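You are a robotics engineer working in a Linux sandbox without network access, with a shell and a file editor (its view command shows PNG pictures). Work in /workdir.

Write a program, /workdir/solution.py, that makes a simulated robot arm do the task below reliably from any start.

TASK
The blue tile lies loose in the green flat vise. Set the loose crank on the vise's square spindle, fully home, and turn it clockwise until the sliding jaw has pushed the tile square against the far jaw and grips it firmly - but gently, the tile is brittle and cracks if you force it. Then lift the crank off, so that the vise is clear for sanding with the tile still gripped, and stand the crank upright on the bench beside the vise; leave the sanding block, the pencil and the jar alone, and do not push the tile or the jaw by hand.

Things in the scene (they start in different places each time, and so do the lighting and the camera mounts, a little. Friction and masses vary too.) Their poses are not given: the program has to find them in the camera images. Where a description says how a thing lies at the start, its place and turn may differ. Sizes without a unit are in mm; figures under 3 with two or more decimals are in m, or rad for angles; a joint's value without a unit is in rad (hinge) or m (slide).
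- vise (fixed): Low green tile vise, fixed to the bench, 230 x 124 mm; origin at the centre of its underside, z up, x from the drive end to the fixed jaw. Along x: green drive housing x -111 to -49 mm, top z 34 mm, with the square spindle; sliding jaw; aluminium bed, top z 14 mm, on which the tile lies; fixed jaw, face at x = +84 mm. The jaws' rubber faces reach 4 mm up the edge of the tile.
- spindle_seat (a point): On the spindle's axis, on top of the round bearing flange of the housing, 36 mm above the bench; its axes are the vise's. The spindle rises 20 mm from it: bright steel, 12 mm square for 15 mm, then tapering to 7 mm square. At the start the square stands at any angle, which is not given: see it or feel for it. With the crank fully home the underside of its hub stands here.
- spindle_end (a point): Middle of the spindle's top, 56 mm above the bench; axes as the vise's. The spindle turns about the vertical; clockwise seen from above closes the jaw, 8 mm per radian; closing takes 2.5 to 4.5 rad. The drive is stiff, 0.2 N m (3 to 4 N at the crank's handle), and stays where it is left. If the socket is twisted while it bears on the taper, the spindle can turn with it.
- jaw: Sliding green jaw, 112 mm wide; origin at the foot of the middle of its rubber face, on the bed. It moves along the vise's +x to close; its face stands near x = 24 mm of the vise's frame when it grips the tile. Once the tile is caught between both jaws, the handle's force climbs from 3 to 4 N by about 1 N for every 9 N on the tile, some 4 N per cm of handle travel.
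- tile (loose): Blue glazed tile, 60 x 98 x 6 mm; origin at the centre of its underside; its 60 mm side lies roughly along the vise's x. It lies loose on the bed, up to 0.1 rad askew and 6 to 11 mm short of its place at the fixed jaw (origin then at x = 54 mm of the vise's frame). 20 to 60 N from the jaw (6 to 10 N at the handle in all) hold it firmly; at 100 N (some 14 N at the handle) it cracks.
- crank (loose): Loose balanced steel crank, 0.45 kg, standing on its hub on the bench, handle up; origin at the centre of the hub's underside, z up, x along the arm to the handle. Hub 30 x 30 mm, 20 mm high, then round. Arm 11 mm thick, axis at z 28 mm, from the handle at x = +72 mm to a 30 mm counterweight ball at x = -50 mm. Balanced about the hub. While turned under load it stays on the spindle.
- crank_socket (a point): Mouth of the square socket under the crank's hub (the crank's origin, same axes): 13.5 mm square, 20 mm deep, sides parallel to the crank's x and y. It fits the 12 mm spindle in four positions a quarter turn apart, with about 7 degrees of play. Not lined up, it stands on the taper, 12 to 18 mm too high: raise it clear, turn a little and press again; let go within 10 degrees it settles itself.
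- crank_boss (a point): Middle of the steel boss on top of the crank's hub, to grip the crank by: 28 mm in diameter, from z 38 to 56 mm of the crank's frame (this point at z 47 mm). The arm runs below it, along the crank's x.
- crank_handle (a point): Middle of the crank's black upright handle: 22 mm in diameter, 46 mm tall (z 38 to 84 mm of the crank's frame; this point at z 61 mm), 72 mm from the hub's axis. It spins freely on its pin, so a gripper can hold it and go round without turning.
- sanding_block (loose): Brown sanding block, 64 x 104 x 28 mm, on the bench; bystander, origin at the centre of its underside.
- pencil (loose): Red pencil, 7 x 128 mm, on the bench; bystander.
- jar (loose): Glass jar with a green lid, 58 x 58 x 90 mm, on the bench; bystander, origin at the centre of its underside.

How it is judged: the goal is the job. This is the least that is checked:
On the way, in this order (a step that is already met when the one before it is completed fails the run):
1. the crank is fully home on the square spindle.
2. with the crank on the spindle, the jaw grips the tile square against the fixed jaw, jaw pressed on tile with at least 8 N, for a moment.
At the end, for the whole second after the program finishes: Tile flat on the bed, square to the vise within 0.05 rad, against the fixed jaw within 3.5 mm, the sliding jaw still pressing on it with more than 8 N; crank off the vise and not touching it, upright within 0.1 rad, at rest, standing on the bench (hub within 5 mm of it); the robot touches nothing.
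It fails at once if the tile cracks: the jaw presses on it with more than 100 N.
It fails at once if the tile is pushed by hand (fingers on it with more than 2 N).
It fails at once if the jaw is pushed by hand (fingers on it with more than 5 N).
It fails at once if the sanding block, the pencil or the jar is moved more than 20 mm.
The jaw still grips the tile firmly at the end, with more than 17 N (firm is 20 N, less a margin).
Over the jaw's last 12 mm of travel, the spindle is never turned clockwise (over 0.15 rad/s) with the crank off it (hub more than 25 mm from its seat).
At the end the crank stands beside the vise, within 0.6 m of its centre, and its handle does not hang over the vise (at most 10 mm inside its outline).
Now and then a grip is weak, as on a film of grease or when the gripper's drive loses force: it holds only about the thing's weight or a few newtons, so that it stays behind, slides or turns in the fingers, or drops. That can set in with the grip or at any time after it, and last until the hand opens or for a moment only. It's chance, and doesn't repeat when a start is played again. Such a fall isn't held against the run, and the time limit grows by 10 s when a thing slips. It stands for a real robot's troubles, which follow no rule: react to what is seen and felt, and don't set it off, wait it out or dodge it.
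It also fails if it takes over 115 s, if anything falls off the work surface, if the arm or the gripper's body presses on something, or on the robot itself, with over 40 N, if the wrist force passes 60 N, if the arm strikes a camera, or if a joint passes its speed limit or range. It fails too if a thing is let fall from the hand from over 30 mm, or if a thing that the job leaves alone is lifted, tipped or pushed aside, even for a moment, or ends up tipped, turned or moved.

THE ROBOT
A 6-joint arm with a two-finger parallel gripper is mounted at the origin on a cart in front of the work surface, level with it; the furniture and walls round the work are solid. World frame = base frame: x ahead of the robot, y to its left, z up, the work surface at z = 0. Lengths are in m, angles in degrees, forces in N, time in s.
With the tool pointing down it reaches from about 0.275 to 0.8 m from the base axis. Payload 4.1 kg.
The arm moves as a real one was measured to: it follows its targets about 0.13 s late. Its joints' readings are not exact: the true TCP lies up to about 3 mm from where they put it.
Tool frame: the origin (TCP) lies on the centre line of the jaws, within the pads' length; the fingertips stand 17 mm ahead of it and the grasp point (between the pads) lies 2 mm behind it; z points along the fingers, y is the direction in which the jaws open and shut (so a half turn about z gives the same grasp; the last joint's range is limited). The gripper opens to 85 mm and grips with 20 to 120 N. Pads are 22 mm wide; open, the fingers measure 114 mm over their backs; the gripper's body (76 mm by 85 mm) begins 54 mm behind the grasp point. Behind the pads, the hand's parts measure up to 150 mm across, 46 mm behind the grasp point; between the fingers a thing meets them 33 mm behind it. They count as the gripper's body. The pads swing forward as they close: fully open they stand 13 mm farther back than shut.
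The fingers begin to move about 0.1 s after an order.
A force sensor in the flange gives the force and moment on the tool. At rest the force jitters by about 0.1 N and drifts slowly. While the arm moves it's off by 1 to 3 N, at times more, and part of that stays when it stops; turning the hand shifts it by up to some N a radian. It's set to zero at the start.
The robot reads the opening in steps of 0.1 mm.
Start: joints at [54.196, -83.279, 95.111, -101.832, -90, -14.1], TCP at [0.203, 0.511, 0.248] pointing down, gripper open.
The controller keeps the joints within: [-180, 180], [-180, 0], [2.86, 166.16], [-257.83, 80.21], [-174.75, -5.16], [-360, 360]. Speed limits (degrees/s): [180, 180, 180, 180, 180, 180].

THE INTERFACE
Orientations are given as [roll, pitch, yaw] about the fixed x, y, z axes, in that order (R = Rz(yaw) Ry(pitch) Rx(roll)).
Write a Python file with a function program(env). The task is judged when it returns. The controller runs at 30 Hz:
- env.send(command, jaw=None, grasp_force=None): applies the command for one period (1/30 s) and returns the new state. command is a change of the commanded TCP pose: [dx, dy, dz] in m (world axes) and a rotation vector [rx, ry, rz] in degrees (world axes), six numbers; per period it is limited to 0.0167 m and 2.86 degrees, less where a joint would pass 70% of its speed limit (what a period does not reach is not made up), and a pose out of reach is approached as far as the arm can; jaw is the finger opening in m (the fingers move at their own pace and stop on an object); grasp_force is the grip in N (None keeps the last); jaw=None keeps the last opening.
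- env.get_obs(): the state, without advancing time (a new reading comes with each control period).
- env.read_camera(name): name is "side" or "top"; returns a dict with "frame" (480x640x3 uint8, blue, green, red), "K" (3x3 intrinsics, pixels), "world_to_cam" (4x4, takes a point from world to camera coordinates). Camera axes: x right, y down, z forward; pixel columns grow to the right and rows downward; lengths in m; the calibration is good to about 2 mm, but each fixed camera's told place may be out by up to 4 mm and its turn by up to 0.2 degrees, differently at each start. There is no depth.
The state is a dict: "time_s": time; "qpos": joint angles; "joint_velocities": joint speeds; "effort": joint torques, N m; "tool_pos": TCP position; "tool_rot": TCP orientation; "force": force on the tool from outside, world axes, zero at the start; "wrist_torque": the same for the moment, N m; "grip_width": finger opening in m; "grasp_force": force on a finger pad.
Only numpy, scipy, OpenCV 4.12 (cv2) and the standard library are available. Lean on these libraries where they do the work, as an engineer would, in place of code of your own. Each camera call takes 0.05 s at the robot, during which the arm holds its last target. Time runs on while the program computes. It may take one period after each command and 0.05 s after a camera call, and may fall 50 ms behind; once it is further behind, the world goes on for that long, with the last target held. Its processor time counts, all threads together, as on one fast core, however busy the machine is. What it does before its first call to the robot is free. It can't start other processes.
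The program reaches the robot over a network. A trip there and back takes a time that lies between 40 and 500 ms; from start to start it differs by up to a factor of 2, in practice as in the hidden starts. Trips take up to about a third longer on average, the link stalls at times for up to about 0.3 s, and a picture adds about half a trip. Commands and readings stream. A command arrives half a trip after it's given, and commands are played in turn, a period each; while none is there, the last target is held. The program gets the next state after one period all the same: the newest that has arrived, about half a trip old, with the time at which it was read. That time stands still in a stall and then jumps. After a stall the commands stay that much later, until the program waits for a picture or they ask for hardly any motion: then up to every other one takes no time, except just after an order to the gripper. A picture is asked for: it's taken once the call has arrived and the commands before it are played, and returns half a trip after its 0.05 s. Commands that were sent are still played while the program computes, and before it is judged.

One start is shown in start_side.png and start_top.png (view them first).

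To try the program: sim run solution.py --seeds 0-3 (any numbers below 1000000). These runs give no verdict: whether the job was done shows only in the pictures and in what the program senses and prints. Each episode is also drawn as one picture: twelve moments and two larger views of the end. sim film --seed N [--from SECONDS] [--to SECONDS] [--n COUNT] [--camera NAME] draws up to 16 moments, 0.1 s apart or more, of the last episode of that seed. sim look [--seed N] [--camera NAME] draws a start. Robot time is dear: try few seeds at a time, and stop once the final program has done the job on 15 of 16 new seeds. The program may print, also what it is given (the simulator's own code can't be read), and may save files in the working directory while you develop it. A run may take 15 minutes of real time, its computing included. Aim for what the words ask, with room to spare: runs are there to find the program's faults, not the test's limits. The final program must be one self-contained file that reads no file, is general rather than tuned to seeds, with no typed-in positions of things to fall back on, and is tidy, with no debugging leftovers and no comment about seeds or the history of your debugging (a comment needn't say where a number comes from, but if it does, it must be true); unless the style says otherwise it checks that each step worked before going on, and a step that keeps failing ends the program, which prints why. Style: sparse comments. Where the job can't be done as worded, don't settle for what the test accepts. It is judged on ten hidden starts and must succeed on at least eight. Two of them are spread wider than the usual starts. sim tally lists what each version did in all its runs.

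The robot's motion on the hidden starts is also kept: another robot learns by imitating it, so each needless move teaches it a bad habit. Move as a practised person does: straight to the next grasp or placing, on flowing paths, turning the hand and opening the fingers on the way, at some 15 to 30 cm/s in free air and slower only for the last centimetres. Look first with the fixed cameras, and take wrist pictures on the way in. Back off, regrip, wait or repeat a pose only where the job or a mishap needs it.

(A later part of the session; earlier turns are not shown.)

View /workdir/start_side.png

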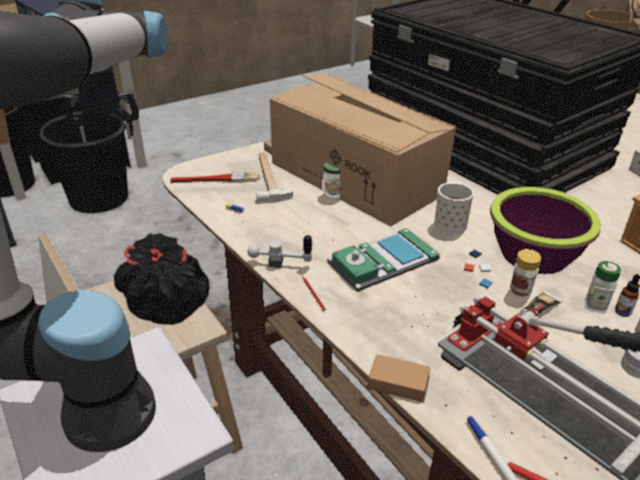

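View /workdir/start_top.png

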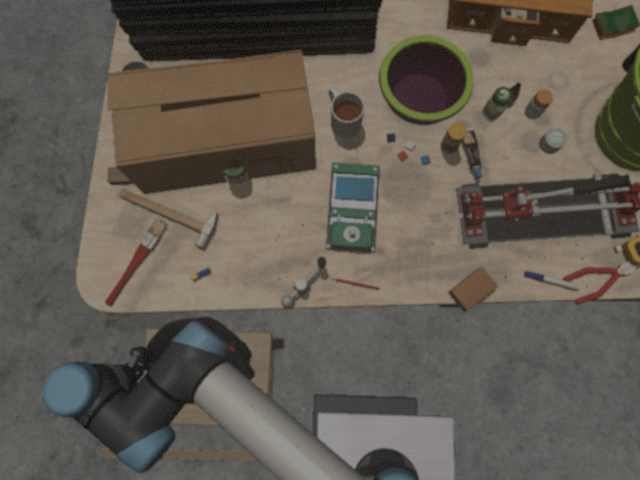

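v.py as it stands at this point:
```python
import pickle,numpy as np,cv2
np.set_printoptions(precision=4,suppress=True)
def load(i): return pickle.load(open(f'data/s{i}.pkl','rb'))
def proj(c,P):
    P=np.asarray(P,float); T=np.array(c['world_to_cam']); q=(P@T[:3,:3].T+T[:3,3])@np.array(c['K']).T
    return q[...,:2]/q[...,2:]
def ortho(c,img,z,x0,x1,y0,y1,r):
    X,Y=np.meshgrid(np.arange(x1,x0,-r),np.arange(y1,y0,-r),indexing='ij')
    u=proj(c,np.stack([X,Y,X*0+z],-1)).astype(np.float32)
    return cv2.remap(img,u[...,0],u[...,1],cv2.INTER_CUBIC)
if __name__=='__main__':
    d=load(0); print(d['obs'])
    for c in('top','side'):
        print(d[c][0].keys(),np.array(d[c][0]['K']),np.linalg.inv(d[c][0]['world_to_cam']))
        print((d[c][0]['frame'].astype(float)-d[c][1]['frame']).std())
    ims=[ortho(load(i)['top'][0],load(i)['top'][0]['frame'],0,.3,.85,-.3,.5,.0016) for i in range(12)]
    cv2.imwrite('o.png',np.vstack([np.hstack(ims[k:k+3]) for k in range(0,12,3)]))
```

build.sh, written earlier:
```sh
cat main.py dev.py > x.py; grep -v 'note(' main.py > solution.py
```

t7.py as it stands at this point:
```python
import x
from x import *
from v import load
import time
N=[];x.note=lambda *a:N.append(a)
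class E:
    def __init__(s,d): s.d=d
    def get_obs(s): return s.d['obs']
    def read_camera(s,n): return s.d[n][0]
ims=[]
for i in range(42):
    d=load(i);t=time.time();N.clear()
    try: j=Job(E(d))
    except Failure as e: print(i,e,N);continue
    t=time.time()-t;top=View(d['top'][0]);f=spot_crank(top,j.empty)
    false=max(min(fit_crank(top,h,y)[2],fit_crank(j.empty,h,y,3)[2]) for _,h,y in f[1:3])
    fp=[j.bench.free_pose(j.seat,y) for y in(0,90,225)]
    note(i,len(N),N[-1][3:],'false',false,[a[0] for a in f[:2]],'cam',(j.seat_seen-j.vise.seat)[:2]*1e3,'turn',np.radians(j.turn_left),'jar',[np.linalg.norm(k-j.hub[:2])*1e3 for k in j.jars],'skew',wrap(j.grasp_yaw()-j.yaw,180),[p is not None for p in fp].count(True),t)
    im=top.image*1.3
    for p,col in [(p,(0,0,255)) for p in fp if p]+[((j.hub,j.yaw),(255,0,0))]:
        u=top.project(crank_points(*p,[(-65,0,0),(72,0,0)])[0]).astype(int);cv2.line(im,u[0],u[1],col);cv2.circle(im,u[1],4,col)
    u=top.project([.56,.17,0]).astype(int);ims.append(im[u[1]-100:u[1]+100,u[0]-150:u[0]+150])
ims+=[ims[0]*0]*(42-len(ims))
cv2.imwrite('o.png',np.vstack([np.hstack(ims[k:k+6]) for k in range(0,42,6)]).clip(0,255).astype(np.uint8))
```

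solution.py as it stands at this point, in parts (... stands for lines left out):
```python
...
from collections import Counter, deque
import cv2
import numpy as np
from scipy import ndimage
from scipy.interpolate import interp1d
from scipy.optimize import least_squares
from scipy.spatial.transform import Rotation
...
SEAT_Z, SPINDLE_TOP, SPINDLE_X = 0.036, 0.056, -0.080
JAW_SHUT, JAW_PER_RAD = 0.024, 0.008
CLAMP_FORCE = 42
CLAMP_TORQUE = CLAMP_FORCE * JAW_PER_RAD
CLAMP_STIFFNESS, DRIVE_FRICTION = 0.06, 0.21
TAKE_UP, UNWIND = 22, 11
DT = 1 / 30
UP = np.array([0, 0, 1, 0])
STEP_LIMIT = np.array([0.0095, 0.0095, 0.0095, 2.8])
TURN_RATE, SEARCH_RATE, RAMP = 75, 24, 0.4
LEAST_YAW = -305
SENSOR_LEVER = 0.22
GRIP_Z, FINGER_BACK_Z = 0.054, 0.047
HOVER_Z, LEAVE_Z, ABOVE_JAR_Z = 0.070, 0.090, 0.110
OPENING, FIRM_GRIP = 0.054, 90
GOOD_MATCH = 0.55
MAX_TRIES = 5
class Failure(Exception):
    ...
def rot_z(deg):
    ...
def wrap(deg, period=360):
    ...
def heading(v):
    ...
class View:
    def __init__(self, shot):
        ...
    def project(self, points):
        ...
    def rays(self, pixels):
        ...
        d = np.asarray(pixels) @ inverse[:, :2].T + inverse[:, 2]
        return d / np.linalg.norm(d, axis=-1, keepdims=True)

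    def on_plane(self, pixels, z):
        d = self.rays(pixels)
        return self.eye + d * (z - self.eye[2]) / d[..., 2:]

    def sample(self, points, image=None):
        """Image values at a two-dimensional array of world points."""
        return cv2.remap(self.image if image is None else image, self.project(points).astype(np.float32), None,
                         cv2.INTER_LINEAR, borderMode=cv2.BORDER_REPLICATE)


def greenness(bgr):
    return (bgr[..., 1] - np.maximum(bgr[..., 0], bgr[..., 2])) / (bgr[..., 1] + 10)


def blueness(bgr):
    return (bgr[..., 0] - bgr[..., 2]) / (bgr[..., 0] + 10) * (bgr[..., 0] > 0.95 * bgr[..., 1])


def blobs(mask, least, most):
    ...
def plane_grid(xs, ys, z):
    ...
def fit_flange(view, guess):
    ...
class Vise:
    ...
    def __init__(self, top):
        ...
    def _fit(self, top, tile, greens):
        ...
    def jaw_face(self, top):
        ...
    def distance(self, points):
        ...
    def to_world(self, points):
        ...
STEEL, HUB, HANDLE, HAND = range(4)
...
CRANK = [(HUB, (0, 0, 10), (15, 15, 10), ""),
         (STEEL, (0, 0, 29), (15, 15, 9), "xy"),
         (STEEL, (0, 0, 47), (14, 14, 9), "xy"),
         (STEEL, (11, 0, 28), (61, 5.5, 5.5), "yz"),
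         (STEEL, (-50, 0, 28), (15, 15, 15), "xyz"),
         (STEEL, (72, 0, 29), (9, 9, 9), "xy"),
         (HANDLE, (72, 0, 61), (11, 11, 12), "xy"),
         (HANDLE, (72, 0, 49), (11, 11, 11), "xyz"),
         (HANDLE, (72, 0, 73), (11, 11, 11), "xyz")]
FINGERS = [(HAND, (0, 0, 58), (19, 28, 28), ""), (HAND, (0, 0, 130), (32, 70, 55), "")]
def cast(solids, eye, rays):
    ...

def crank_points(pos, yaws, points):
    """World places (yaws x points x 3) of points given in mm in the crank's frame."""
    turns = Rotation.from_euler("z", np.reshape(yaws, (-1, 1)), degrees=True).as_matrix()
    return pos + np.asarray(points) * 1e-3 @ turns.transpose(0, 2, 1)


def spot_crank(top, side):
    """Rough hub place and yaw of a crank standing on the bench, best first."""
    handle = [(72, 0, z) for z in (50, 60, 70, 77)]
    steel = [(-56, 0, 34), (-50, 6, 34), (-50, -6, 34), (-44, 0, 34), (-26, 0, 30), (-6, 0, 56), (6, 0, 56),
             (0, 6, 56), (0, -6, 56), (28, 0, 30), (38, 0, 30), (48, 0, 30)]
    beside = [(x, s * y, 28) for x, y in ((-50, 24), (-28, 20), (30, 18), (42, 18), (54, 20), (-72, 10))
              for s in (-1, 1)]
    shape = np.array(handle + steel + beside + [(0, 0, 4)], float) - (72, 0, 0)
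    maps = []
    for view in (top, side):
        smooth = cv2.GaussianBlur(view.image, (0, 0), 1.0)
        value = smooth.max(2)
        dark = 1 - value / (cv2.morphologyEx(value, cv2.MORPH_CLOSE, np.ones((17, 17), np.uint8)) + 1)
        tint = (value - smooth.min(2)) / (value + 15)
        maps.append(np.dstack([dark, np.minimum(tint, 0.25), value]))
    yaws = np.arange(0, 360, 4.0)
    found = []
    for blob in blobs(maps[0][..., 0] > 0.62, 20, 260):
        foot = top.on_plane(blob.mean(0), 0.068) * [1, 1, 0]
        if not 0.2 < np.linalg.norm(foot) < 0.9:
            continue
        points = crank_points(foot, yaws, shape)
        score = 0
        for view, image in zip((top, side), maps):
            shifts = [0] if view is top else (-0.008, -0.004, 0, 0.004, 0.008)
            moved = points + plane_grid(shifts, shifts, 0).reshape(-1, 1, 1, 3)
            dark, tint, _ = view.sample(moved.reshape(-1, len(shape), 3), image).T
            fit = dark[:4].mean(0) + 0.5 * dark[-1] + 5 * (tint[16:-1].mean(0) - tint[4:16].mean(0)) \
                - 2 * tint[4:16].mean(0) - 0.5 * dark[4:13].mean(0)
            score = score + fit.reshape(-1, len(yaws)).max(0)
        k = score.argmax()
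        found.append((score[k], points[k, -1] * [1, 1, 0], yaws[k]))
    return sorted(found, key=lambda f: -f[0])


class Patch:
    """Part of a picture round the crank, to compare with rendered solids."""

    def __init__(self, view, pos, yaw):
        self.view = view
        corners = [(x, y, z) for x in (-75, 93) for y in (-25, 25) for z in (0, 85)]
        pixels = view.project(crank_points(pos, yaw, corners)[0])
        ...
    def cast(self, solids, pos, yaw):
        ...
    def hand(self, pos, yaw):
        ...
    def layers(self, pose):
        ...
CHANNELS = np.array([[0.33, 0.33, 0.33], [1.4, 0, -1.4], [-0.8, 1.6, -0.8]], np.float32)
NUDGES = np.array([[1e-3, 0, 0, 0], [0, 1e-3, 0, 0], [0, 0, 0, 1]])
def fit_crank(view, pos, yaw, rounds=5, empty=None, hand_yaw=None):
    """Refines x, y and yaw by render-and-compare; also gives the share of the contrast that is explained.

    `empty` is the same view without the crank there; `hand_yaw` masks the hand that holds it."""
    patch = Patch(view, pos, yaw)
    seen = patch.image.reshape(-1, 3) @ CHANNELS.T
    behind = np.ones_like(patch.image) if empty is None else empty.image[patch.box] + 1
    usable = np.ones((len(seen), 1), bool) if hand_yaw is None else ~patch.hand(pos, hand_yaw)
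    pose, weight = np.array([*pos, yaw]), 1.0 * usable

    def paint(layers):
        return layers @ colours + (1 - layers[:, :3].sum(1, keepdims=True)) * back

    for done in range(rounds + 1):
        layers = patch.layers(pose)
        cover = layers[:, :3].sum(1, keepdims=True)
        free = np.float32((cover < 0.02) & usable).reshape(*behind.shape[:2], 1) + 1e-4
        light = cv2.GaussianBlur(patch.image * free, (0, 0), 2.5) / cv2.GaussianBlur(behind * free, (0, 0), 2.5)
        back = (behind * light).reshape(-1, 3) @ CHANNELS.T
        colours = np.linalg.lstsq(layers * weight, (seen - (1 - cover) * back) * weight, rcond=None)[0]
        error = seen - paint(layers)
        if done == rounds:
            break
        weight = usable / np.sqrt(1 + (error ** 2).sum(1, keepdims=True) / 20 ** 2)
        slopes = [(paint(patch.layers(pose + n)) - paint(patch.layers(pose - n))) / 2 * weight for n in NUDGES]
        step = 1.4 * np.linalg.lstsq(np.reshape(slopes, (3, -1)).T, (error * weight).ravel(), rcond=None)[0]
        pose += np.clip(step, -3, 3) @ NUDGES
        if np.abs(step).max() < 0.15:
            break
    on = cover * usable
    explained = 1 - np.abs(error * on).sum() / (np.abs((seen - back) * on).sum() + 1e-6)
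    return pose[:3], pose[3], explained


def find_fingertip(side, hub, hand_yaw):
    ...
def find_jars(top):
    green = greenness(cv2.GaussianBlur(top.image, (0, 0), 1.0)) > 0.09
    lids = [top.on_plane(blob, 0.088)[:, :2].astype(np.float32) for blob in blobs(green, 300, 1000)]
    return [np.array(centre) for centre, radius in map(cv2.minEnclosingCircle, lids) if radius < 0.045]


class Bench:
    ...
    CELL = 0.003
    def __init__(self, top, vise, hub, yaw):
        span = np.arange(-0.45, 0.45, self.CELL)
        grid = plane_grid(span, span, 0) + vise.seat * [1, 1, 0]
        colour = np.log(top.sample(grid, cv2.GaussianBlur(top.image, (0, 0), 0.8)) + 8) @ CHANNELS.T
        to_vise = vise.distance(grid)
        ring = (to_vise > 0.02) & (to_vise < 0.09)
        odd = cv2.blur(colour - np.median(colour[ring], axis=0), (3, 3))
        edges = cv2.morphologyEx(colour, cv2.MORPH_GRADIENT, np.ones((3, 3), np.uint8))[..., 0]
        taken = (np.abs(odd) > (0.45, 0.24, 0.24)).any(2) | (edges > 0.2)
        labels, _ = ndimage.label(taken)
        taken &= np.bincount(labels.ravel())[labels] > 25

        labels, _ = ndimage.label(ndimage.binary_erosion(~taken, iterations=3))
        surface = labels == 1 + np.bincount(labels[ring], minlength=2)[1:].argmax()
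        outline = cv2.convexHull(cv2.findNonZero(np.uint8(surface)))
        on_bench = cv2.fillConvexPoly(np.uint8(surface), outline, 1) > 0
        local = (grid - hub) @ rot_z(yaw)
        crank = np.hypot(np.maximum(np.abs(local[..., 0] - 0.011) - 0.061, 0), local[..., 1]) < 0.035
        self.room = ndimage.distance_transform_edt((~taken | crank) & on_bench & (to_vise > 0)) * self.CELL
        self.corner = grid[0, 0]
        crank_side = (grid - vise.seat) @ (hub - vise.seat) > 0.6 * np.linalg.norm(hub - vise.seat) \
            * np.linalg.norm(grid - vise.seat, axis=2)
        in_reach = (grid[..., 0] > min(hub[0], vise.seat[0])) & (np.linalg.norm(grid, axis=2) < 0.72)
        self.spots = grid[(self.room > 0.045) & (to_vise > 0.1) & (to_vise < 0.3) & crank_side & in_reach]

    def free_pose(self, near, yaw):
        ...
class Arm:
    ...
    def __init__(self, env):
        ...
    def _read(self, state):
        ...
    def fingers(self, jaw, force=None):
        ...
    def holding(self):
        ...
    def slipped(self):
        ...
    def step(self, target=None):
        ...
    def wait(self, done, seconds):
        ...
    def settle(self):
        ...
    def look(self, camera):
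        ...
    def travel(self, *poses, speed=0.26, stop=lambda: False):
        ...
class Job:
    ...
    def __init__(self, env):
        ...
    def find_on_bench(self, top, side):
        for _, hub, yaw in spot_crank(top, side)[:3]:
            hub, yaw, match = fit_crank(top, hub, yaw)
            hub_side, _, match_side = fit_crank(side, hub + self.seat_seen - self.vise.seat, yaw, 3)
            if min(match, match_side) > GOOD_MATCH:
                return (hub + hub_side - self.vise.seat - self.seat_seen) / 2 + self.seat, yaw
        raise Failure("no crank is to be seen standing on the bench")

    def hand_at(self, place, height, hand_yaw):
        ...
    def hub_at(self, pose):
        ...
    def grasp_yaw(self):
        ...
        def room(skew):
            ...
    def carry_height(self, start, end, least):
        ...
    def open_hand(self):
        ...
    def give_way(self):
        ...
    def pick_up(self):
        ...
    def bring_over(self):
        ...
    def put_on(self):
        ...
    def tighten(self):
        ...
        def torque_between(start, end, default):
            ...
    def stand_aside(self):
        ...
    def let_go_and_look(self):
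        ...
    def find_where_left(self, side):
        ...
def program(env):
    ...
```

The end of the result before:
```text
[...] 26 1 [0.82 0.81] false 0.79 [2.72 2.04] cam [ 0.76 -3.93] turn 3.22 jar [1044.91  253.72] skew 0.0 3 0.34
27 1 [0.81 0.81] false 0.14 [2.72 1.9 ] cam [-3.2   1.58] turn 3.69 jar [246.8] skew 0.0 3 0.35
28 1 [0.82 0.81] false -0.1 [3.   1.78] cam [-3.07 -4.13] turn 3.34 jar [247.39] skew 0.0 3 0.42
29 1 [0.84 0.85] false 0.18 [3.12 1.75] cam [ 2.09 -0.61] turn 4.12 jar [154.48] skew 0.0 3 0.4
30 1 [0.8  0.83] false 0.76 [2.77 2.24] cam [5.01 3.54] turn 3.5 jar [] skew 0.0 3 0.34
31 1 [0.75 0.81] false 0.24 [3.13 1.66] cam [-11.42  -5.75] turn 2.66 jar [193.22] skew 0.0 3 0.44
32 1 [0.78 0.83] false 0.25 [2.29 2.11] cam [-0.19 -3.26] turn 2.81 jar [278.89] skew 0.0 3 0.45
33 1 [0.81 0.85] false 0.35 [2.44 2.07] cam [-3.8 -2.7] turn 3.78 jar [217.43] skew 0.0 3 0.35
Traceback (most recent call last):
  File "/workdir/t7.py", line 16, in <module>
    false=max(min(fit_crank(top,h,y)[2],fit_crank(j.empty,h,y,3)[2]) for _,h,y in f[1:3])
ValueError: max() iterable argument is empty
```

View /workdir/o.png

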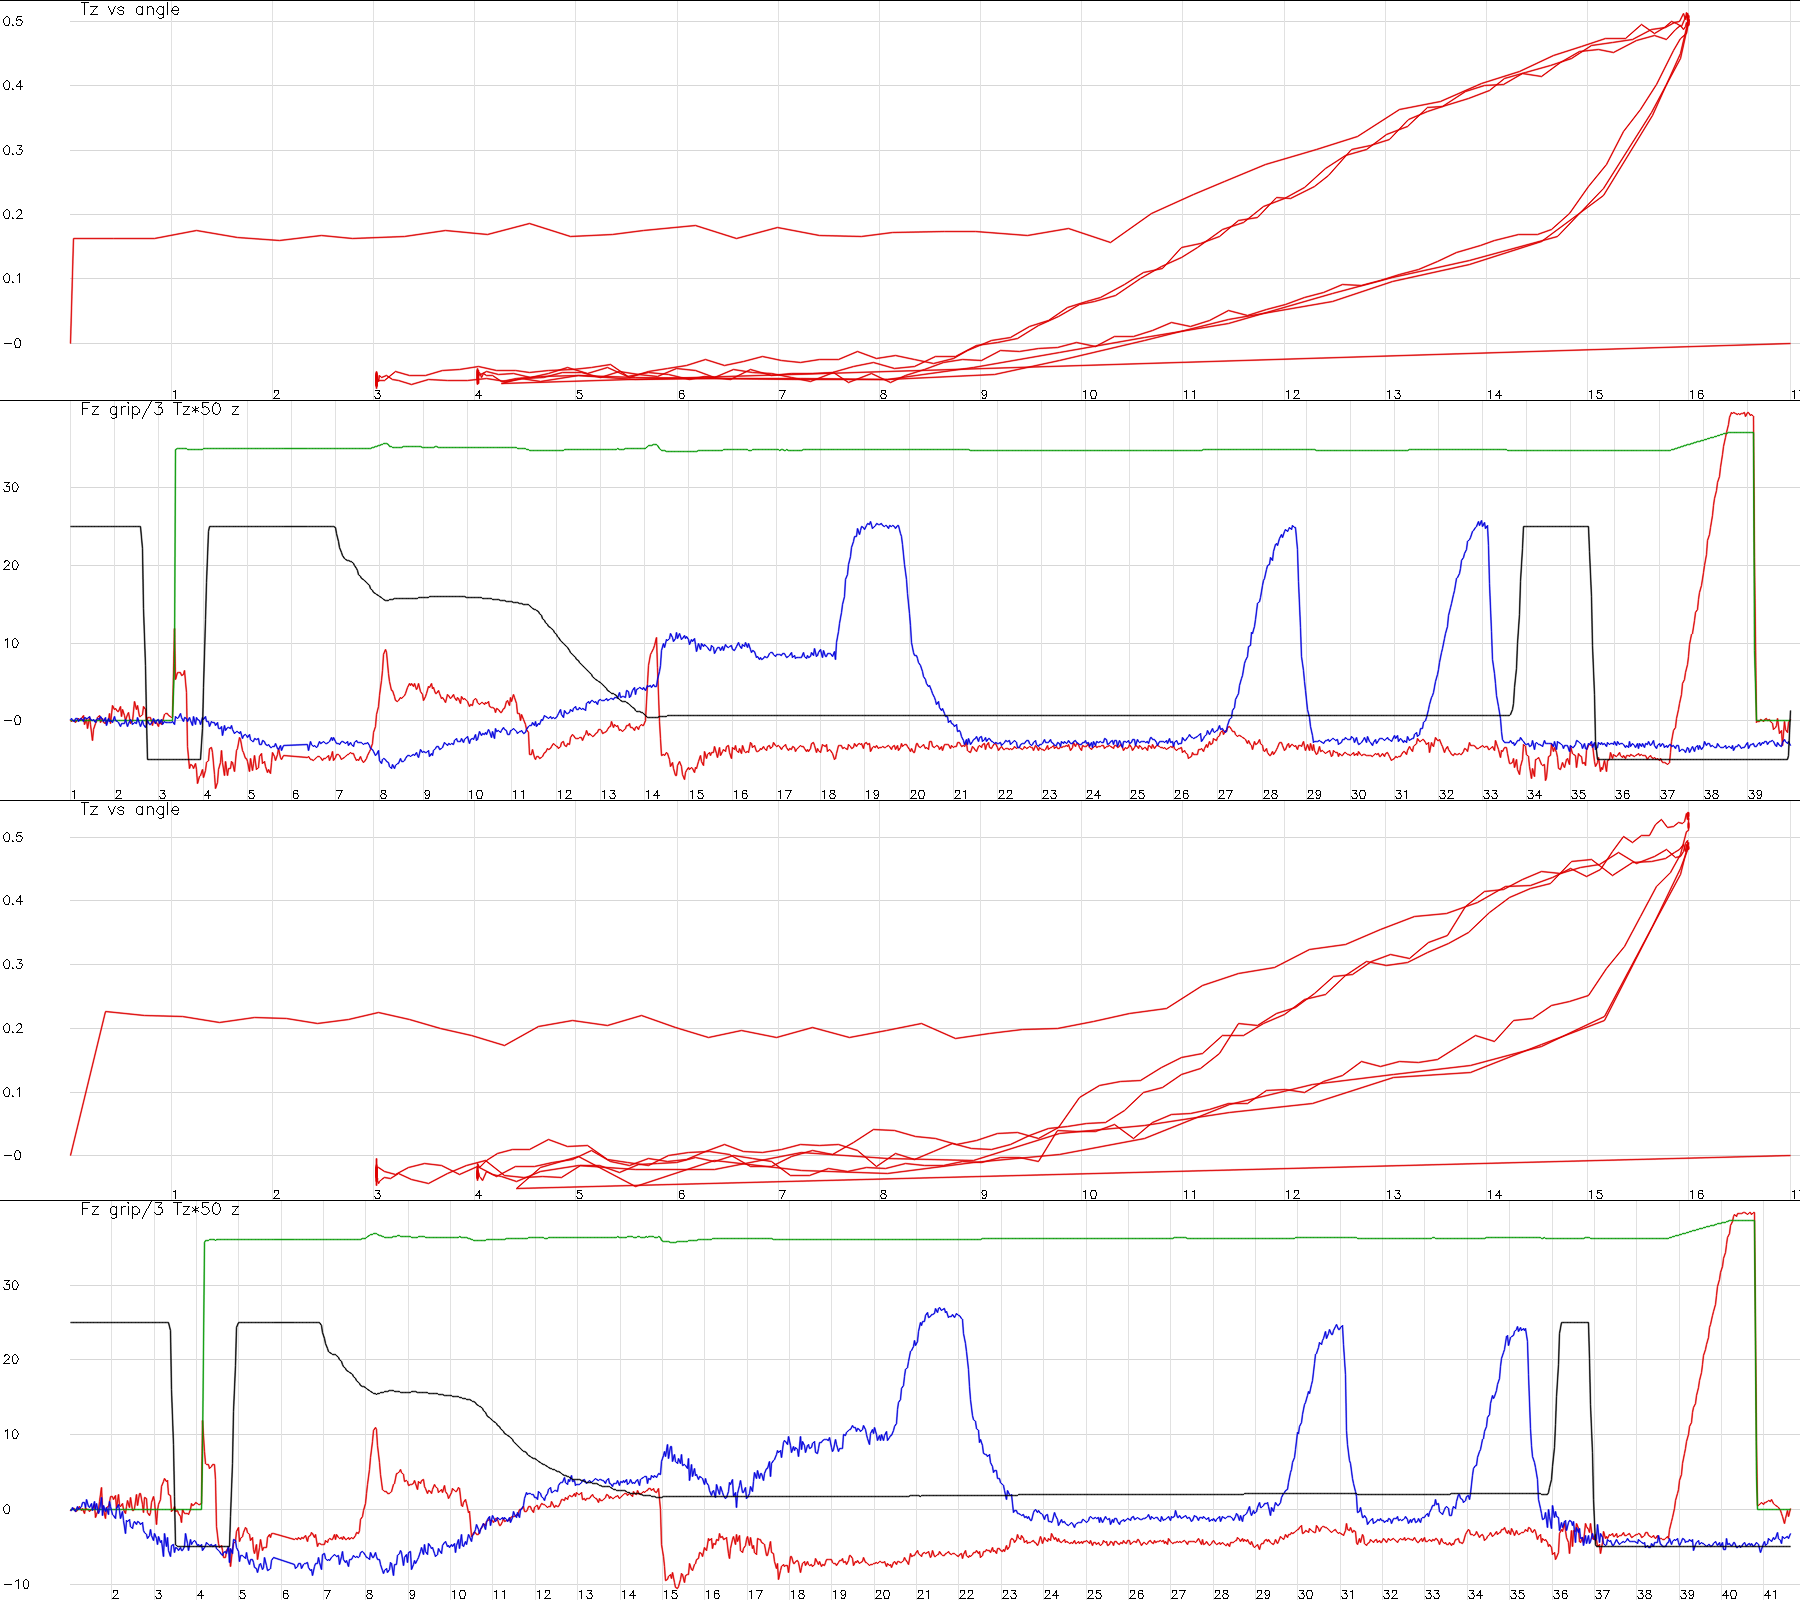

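```bash
cd /workdir; python3 - <<'E'
from v import *
r=[]
for i in (15,22,25,34,16,21,30,23):
    d=load(i);q=[]
    for c in('top','side'):
        u=proj(d[c][0],[.56,.2,0]).astype(int);q.append(cv2.resize(d[c][0]['frame'][u[1]-100:u[1]+100,u[0]-130:u[0]+130],None,fx=1.8,fy=1.8,interpolation=cv2.INTER_CUBIC))
    r.append(np.hstack(q))
cv2.imwrite('bad.png',np.vstack([np.hstack(r[k:k+2]) for k in range(0,8,2)]))
E
```

View /workdir/bad.png

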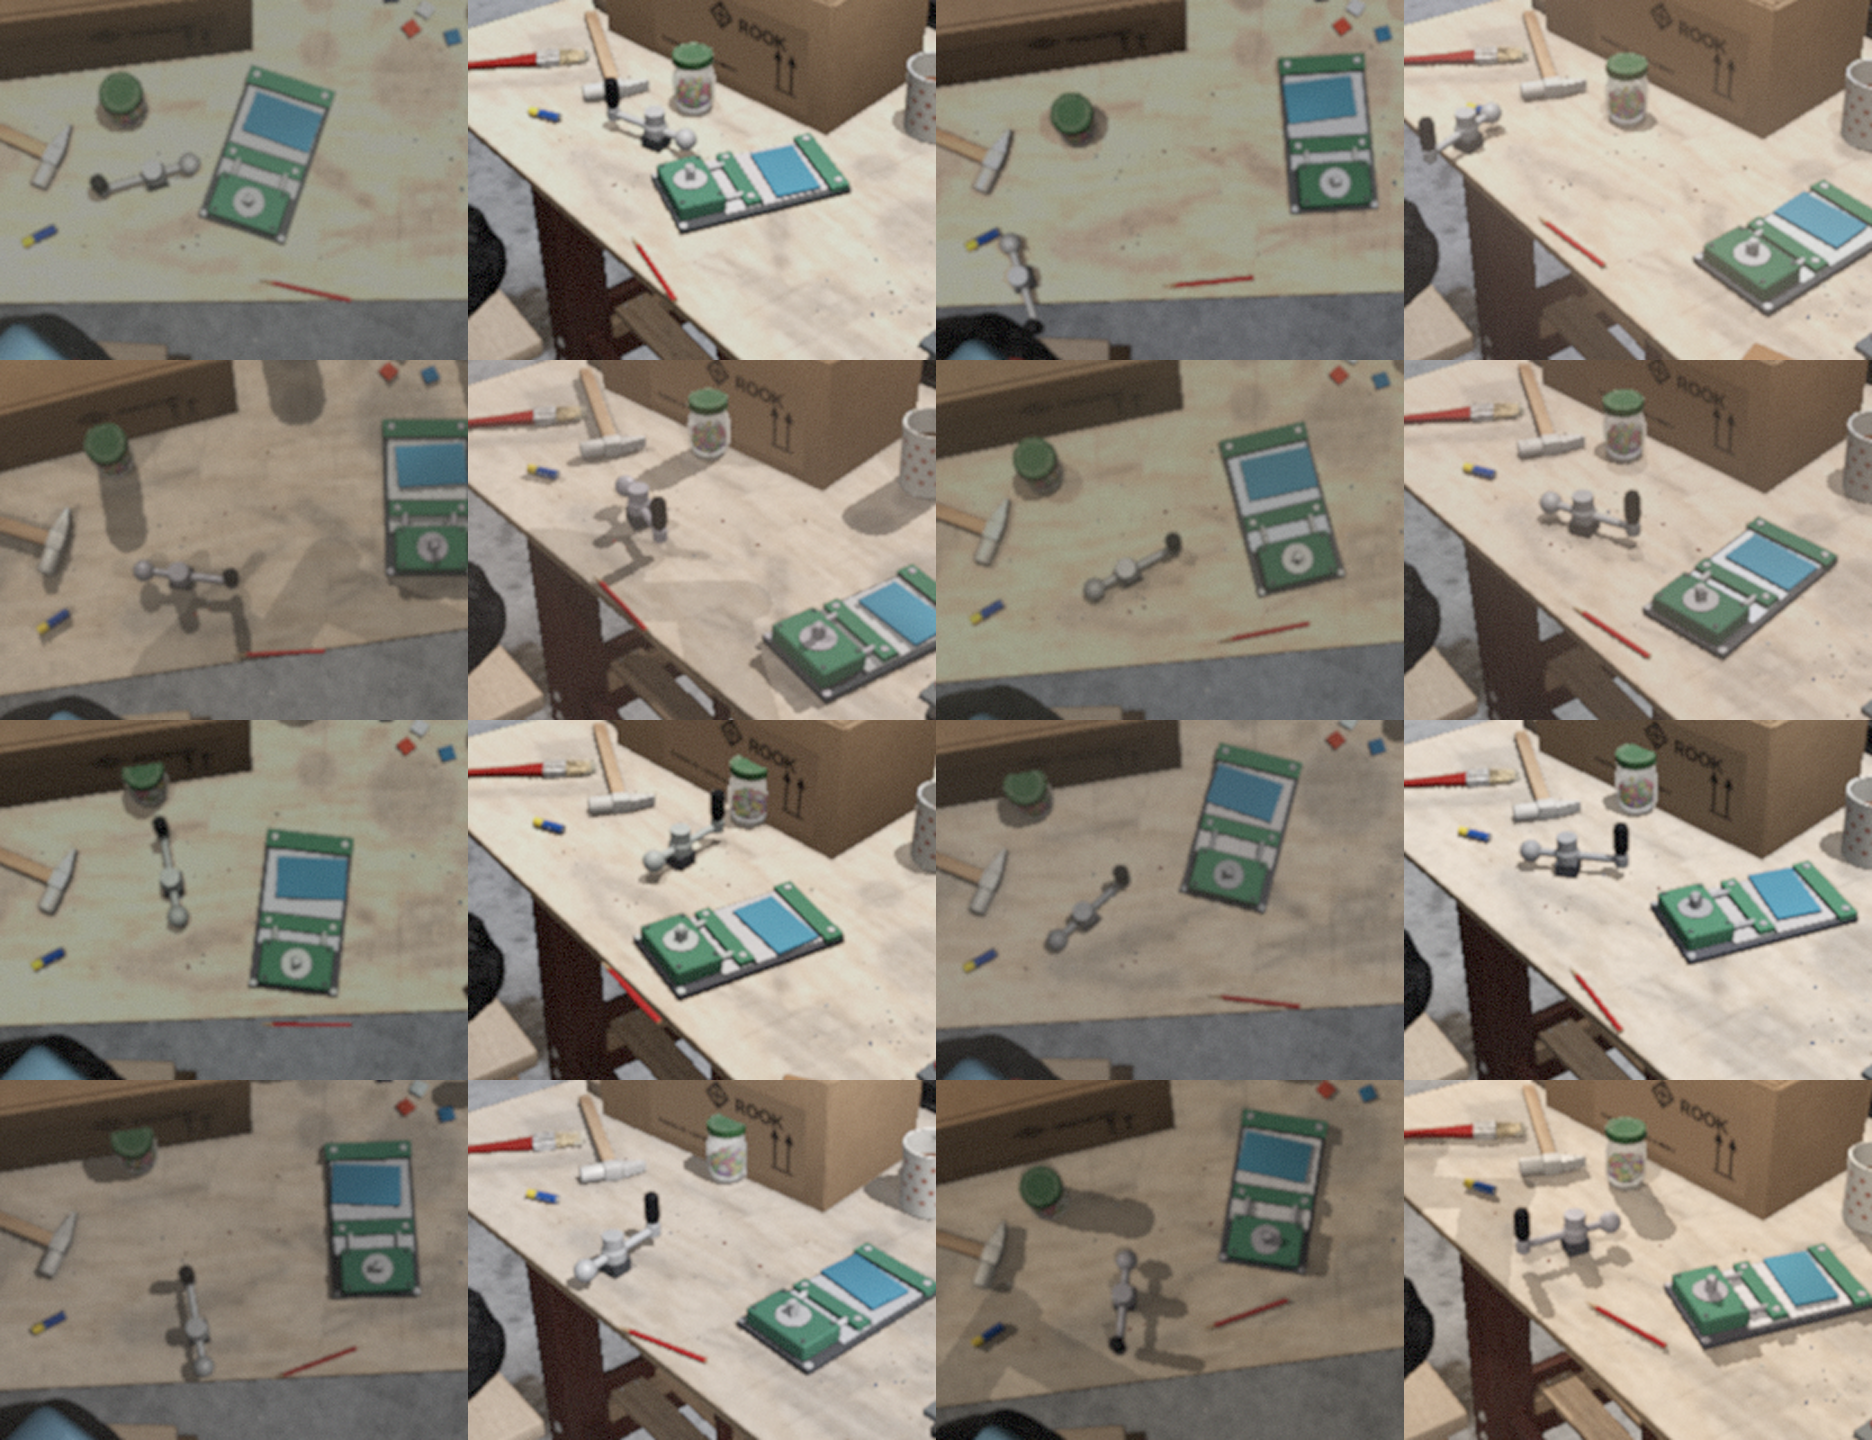

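```bash
cd /workdir; python3 - <<'E'
s=open('main.py').read()
a=s.index('def spot_crank');b=s.index('class Patch')
s=s[:a]+'''def spot_crank(top, side, side_shift):
    """Likely hub places and yaws of a standing crank, best first: a dark handle and hub, and untinted steel."""
    cell, rim = 0.003, 27
    grid = plane_grid(np.arange(0.2, 0.88, cell), np.arange(-0.6, 0.68, cell), 0)
    handle = hub = tinted = 0
    for view, shift in ((top, 0), (side, side_shift)):
        smooth = cv2.GaussianBlur(view.image, (0, 0), 1.0)
        value = np.maximum.reduce(cv2.split(smooth))
        dark = 1 - value / (cv2.morphologyEx(value, cv2.MORPH_CLOSE, np.ones((17, 17), np.uint8)) + 1)
        tint = np.minimum((value - np.minimum.reduce(cv2.split(smooth))) / (value + 15), 0.2)

        def level(image, *heights):
            return np.mean([view.rectify(image, grid[0, 0] + shift + [0, 0, z], cell, grid.shape) for z in heights], 0)

        handle += np.minimum(level(dark, 0.050, 0.062, 0.075), 0.6)
        hub += 0.5 * level(dark, 0.004) - level(2 * tint + 0.3 * dark, 0.046, 0.056)
        tinted += np.array([level(tint, 0.030), level(dark, 0.030)])
    steel, beside = -1.1 * tinted[0] - 0.08 * tinted[1], 0.55 * tinted[0] - 0.08 * tinted[1]
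    parts = [(handle, 72, 0), (hub, 0, 0)] + [(steel, x, 0) for x in (-57, -45, -26, 30, 46)]
    parts += [(beside, x, s * y) for x, y in ((-72, 10), (-50, 24), (-28, 20), (32, 18), (50, 20)) for s in (-1, 1)]
    yaws = np.arange(0, 360, 5.0)
    offsets = np.round(crank_points(0, yaws, [(x, y, 0) for _, x, y in parts]) / cell).astype(int) + rim
    rows, cols = np.array(grid.shape[:2]) - 2 * rim
    scores = np.array([sum(part[0][r:r + rows, c:c + cols] for part, (r, c, _) in zip(parts, turned))
                       for turned in offsets])
    best = scores.max(0)
    for _ in range(5):
        row, col = np.unravel_index(best.argmax(), best.shape)
        SC.append(best.max()) # note(
        yield grid[row + rim, col + rim], yaws[scores[:, row, col].argmax()]
        best[max(row - 4, 0):row + 5, max(col - 4, 0):col + 5] = -np.inf


'''+s[b:]
s=s.replace('''

def greenness''','''
    def rectify(self, image, corner, cell, shape):
        """The image on a level grid that starts at corner, rows along x and columns along y."""
        plane = self.matrix @ np.column_stack([[0, cell, 0], [cell, 0, 0], corner - self.eye])
        return cv2.warpPerspective(image, plane, shape[1::-1], flags=cv2.INTER_LINEAR | cv2.WARP_INVERSE_MAP)


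def greenness''',1)
s=s.replace('''    def sample(self, points, image=None):
        """Image values at a two-dimensional array of world points."""
        return cv2.remap(self.image if image is None else image, self.project(points).astype(np.float32), None,
                         cv2.INTER_LINEAR, borderMode=cv2.BORDER_REPLICATE)''','''    def sample(self, points):
        return cv2.remap(self.image, self.project(points).astype(np.float32), None, cv2.INTER_LINEAR)''')
s=s.replace('''        colour = np.log(top.sample(grid, cv2.GaussianBlur(top.image, (0, 0), 0.8)) + 8) @ CHANNELS.T''','''        flat = top.rectify(cv2.GaussianBlur(top.image, (0, 0), 0.8), grid[0, 0], self.CELL, grid.shape)
        colour = np.log(flat + 8) @ CHANNELS.T''')
a=s.index('        for _, hub, yaw in spot_crank');b=s.index('        raise Failure("no crank')
s=s[:a]+'''        shift = self.seat_seen - self.vise.seat
        for guess, guess_yaw in spot_crank(top, side, shift):
            hub, yaw, match = fit_crank(top, guess, guess_yaw, 4)
            hub_side, yaw_side, match_side = fit_crank(side, guess + shift, guess_yaw, 4)
            note('bench',hub*1e3,yaw,match,match_side,np.linalg.norm(hub_side - shift - hub)*1e3,yaw_side-yaw)
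            if (match + match_side) / 2 > GOOD_MATCH and np.linalg.norm(hub_side - shift - hub) < 0.006:
                return (hub + hub_side - shift) / 2 - self.vise.seat + self.seat, (yaw + yaw_side) / 2
'''+s[b:]
s=s.replace("1 - np.abs(error * on).sum() / (np.abs((seen - back) * on).sum() + 1e-6)","1 - (np.abs(error * on).sum() + 100) / (np.abs((seen - back) * on).sum() + 100)")
s=s.replace("blobs(green, 300, 1000)","blobs(green, 130, 1000)").replace("if radius < 0.045]","if 0.02 < radius < 0.045]")
open('main.py','w').write(s)
t=open('t7.py').read()
t=t.replace("f=spot_crank(top,j.empty)","SC.clear();f=list(spot_crank(top,j.empty,j.seat_seen-j.vise.seat));f=[(s,*a) for s,a in zip(SC,f) if np.linalg.norm(a[0]-j.hub)>.03]")
t=t.replace("max(min(fit_crank(top,h,y)[2],fit_crank(j.empty,h,y,3)[2]) for _,h,y in f[1:3])","max([-1]+[(fit_crank(top,h,y)[2]+fit_crank(j.empty,h,y,3)[2])/2 for _,h,y in f[:2]])").replace("[a[0] for a in f[:2]]","[SC[0]]+[a[0] for a in f[:1]]").replace("'cam',(j.seat_seen-j.vise.seat)[:2]*1e3,","'g/b',greenness(top.sample(j.vise.to_world([[[-.08,.035,.034]]])))[0,0],blueness(top.sample(j.vise.to_world([[[.045,0,.02]]])))[0,0],").replace("'o.png'","'per.png'")
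t=t.replace("d=load(i);","d=load(i)\n    if len(sys.argv)>1:\n        for c in('top','side'): d[c][0]['frame']=(d[c][0]['frame']*.8+28).astype(np.uint8)\n    ").replace('import time','import time,sys')
open('t7.py','w').write(t)
E
echo 'SC=[]' >> dev.py; sh build.sh; export OMP_NUM_THREADS=1; python3 t7.py haze | awk '$2!=1 || /jar \[\]/'; echo; python3 t7.py
```

View /workdir/per.png

```text
0 the vise with its tile is not to be seen []
3 the vise with its tile is not to be seen []
6 the vise with its tile is not to be seen []
7 the vise with its tile is not to be seen []
9 the vise with its tile is not to be seen []
10 the vise with its tile is not to be seen []
11 the vise with its tile is not to be seen []
12 the vise with its tile is not to be seen []
13 the vise with its tile is not to be seen []
14 the vise with its tile is not to be seen []
15 the vise with its tile is not to be seen []
17 the vise with its tile is not to be seen []
18 the vise with its tile is not to be seen []
19 the vise with its tile is not to be seen []
20 the vise with its tile is not to be seen []
21 the vise with its tile is not to be seen []
23 the vise with its tile is not to be seen []
24 the vise with its tile is not to be seen []
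25 the vise with its tile is not to be seen []
26 the vise with its tile is not to be seen []
27 the vise with its tile is not to be seen []
28 the vise with its tile is not to be seen []
29 the vise with its tile is not to be seen []
30 the vise with its tile is not to be seen []
31 the vise with its tile is not to be seen []
32 the vise with its tile is not to be seen []
33 the vise with its tile is not to be seen []
34 the vise with its tile is not to be seen []
35 the vise with its tile is not to be seen []
37 the vise with its tile is not to be seen []
38 the vise with its tile is not to be seen []
39 the vise with its tile is not to be seen []
41 the vise with its tile is not to be seen []

0 1 [0.82 0.83 0.31 0.46] false -0.17 [2.66 1.35] g/b 0.2 0.44 turn 3.81 jar [656.42  78.91] skew -30.0 3 0.31
1 1 [0.84 0.83 1.79 0.41] false 0.16 [2.1  1.28] g/b 0.23 0.44 turn 3.31 jar [1106.88  740.37  928.82  172.84] skew 0.0 3 0.35
2 1 [0.74 0.81 0.43 0.6 ] false 0.44 [2.14 1.59] g/b 0.22 0.45 turn 3.66 jar [755.25 228.47] skew 0.0 3 0.27
3 1 [ 0.84  0.8   3.07 -0.74] false -0.04 [2.09 1.36] g/b 0.18 0.45 turn 2.94 jar [838.51 284.84] skew 0.0 3 0.35
4 1 [0.8  0.85 1.64 0.64] false 0.43 [1.9  1.37] g/b 0.22 0.47 turn 2.81 jar [824.65 244.07] skew 0.0 3 0.36
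5 1 [ 0.84  0.82  1.14 -0.51] false 0.45 [1.99 1.29] g/b 0.22 0.46 turn 4.03 jar [634.61 158.69] skew 0.0 3 0.32
6 1 [ 0.78  0.86  2.19 -0.31] false 0.16 [1.72 1.37] g/b 0.18 0.41 turn 3.09 jar [763.61 230.16] skew 0.0 3 0.33
7 1 [0.84 0.87 2.11 1.47] false 0.32 [2.18 1.35] g/b 0.17 0.46 turn 2.84 jar [746.22 149.46] skew 0.0 3 0.31
8 1 [ 0.8   0.85  0.82 -0.54] false 0.24 [2.24 1.09] g/b 0.22 0.43 turn 3.94 jar [778.34 189.34] skew 0.0 3 0.34
9 1 [ 0.8   0.87  1.39 -0.16] false 0.45 [2.05 1.55] g/b 0.19 0.46 turn 4.09 jar [768.35 297.23] skew 0.0 3 0.29
10 1 [0.88 0.85 1.   0.1 ] false 0.34 [2.23 1.17] g/b 0.17 0.42 turn 3.53 jar [686.53 902.04  98.68] skew -20.0 3 0.26
11 1 [ 0.8   0.86  0.61 -0.19] false 0.27 [2.11 1.4 ] g/b 0.18 0.45 turn 2.72 jar [799.19 278.65] skew 0.0 3 0.28
12 1 [0.83 0.8  1.14 1.32] false 0.18 [2.3  1.49] g/b 0.19 0.47 turn 2.75 jar [637.26 107.59] skew 0.0 3 0.33
13 1 [0.84 0.83 0.47 0.02] false 0.16 [2.24 1.22] g/b 0.17 0.38 turn 2.72 jar [776.39 179.86] skew 0.0 3 0.29
14 1 [0.88 0.83 1.42 0.96] false 0.4 [2.3  1.36] g/b 0.19 0.46 turn 3.34 jar [657.39 892.66 910.15 148.73] skew 0.0 3 0.28
15 1 [0.8  0.81 1.64 0.12] false 0.13 [2.05 1.51] g/b 0.17 0.39 turn 3.44 jar [694.47 907.28 106.64] skew -20.0 1 0.34
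16 1 [0.82 0.81 1.55 0.35] false 0.32 [2.07 1.48] g/b 0.22 0.47 turn 4.03 jar [672.07 145.18] skew 0.0 3 0.32
17 1 [ 0.83  0.81  1.84 -0.18] false 0.51 [1.91 1.  ] g/b 0.16 0.33 turn 3.25 jar [1139.51  769.53  176.42] skew 0.0 3 0.28
18 1 [ 0.83  0.82  2.65 -0.32] false 0.29 [2.52 1.34] g/b 0.2 0.45 turn 3.41 jar [ 783.48 1024.54  222.41] skew 0.0 3 0.33
19 1 [ 0.85  0.83  1.22 -0.67] false 0.36 [2.38 1.48] g/b 0.15 0.43 turn 3.62 jar [690.96 167.81] skew 0.0 3 0.32
20 1 [ 0.66  0.85  3.61 -0.11] false 0.37 [2.35 1.26] g/b 0.18 0.45 turn 3.06 jar [805.55 259.59] skew 0.0 3 0.34
21 1 [ 0.84  0.81  2.47 -0.53] false 0.04 [2.56 1.34] g/b 0.19 0.38 turn 2.66 jar [720.21 193.64] skew 0.0 3 0.32
22 1 [0.77 0.84 1.13 0.51] false 0.51 [1.93 1.51] g/b 0.21 0.46 turn 4.0 jar [855.62 227.48] skew 0.0 3 0.34
23 1 [0.83 0.84 1.55 0.11] false 0.3 [2.3  1.12] g/b 0.18 0.45 turn 3.0 jar [696.41 175.48] skew 0.0 0 0.31
24 1 [0.76 0.8  1.49 0.25] false 0.52 [1.88 1.59] g/b 0.16 0.47 turn 2.94 jar [652.25 172.05] skew 0.0 3 0.33
25 1 [ 0.84  0.88  0.91 -0.49] false 0.21 [2.01 1.33] g/b 0.19 0.39 turn 4.03 jar [191.19] skew 0.0 3 0.28
26 1 [0.81 0.8  0.76 1.1 ] false 0.5 [2.17 1.33] g/b 0.19 0.42 turn 3.22 jar [ 841.15 1043.77  253.31] skew 0.0 3 0.36
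27 1 [ 0.79  0.78  2.07 -1.65] false 0.04 [2.07 1.43] g/b 0.2 0.46 turn 3.69 jar [807.48 247.68] skew 0.0 3 0.36
28 1 [0.82 0.81 1.71 0.19] false 0.31 [2.28 1.61] g/b 0.19 0.48 turn 3.34 jar [696.28 247.47] skew 0.0 3 0.39
29 1 [0.84 0.85 3.82 0.09] false 0.16 [2.84 1.17] g/b 0.21 0.45 turn 4.12 jar [738.08 950.43 966.68 154.51] skew 0.0 3 0.32
30 1 [ 0.81  0.82  0.36 -0.48] false 0.25 [2.14 1.29] g/b 0.16 0.46 turn 3.5 jar [710.38 266.41] skew 0.0 3 0.3
31 1 [0.75 0.82 2.27 0.14] false -0.03 [2.3  1.37] g/b 0.2 0.46 turn 2.66 jar [1059.45  692.51  193.69] skew 0.0 3 0.34
32 1 [ 0.77  0.83  1.11 -0.95] false -0.27 [1.8  1.29] g/b 0.17 0.5 turn 2.81 jar [1143.29  773.2   278.91] skew 0.0 3 0.37
33 1 [ 0.8   0.85  1.22 -0.53] false 0.07 [1.97 1.35] g/b 0.16 0.48 turn 3.78 jar [725.08 217.35] skew 0.0 3 0.33
34 1 [ 0.8   0.85  2.08 -0.42] false 0.29 [1.99 1.3 ] g/b 0.18 0.34 turn 3.16 jar [688.57 184.53] skew -0.0 3 0.37
35 1 [ 0.8   0.81  2.6  -0.28] false 0.43 [2.17 1.37] g/b 0.16 0.38 turn 2.91 jar [ 800.68 1006.66  974.55  300.99] skew 0.0 3 0.37
36 1 [ 0.84  0.85  1.52 -0.79] false -0.04 [2.34 1.32] g/b 0.2 0.38 turn 3.75 jar [762.86 191.78] skew -0.0 3 0.34
37 1 [ 0.83  0.86  1.1  -0.2 ] false 0.28 [2.26 1.22] g/b 0.19 0.46 turn 3.78 jar [727.75 233.35] skew 0.0 3 0.31
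38 1 [ 0.82  0.83  1.78 -1.26] false 0.11 [2.29 1.37] g/b 0.2 0.42 turn 3.44 jar [1145.51  771.99  165.79] skew 0.0 3 0.37
39 1 [ 0.84  0.86  1.21 -0.43] false 0.27 [2.39 1.35] g/b 0.19 0.46 turn 2.59 jar [680.46 135.2 ] skew 0.0 3 0.34
40 1 [ 0.79  0.83  1.29 -0.85] false 0.26 [2.4  1.52] g/b 0.2 0.41 turn 3.22 jar [1137.56  781.54  197.8 ] skew 0.0 3 0.36
41 the vise with its tile is not to be seen []
```

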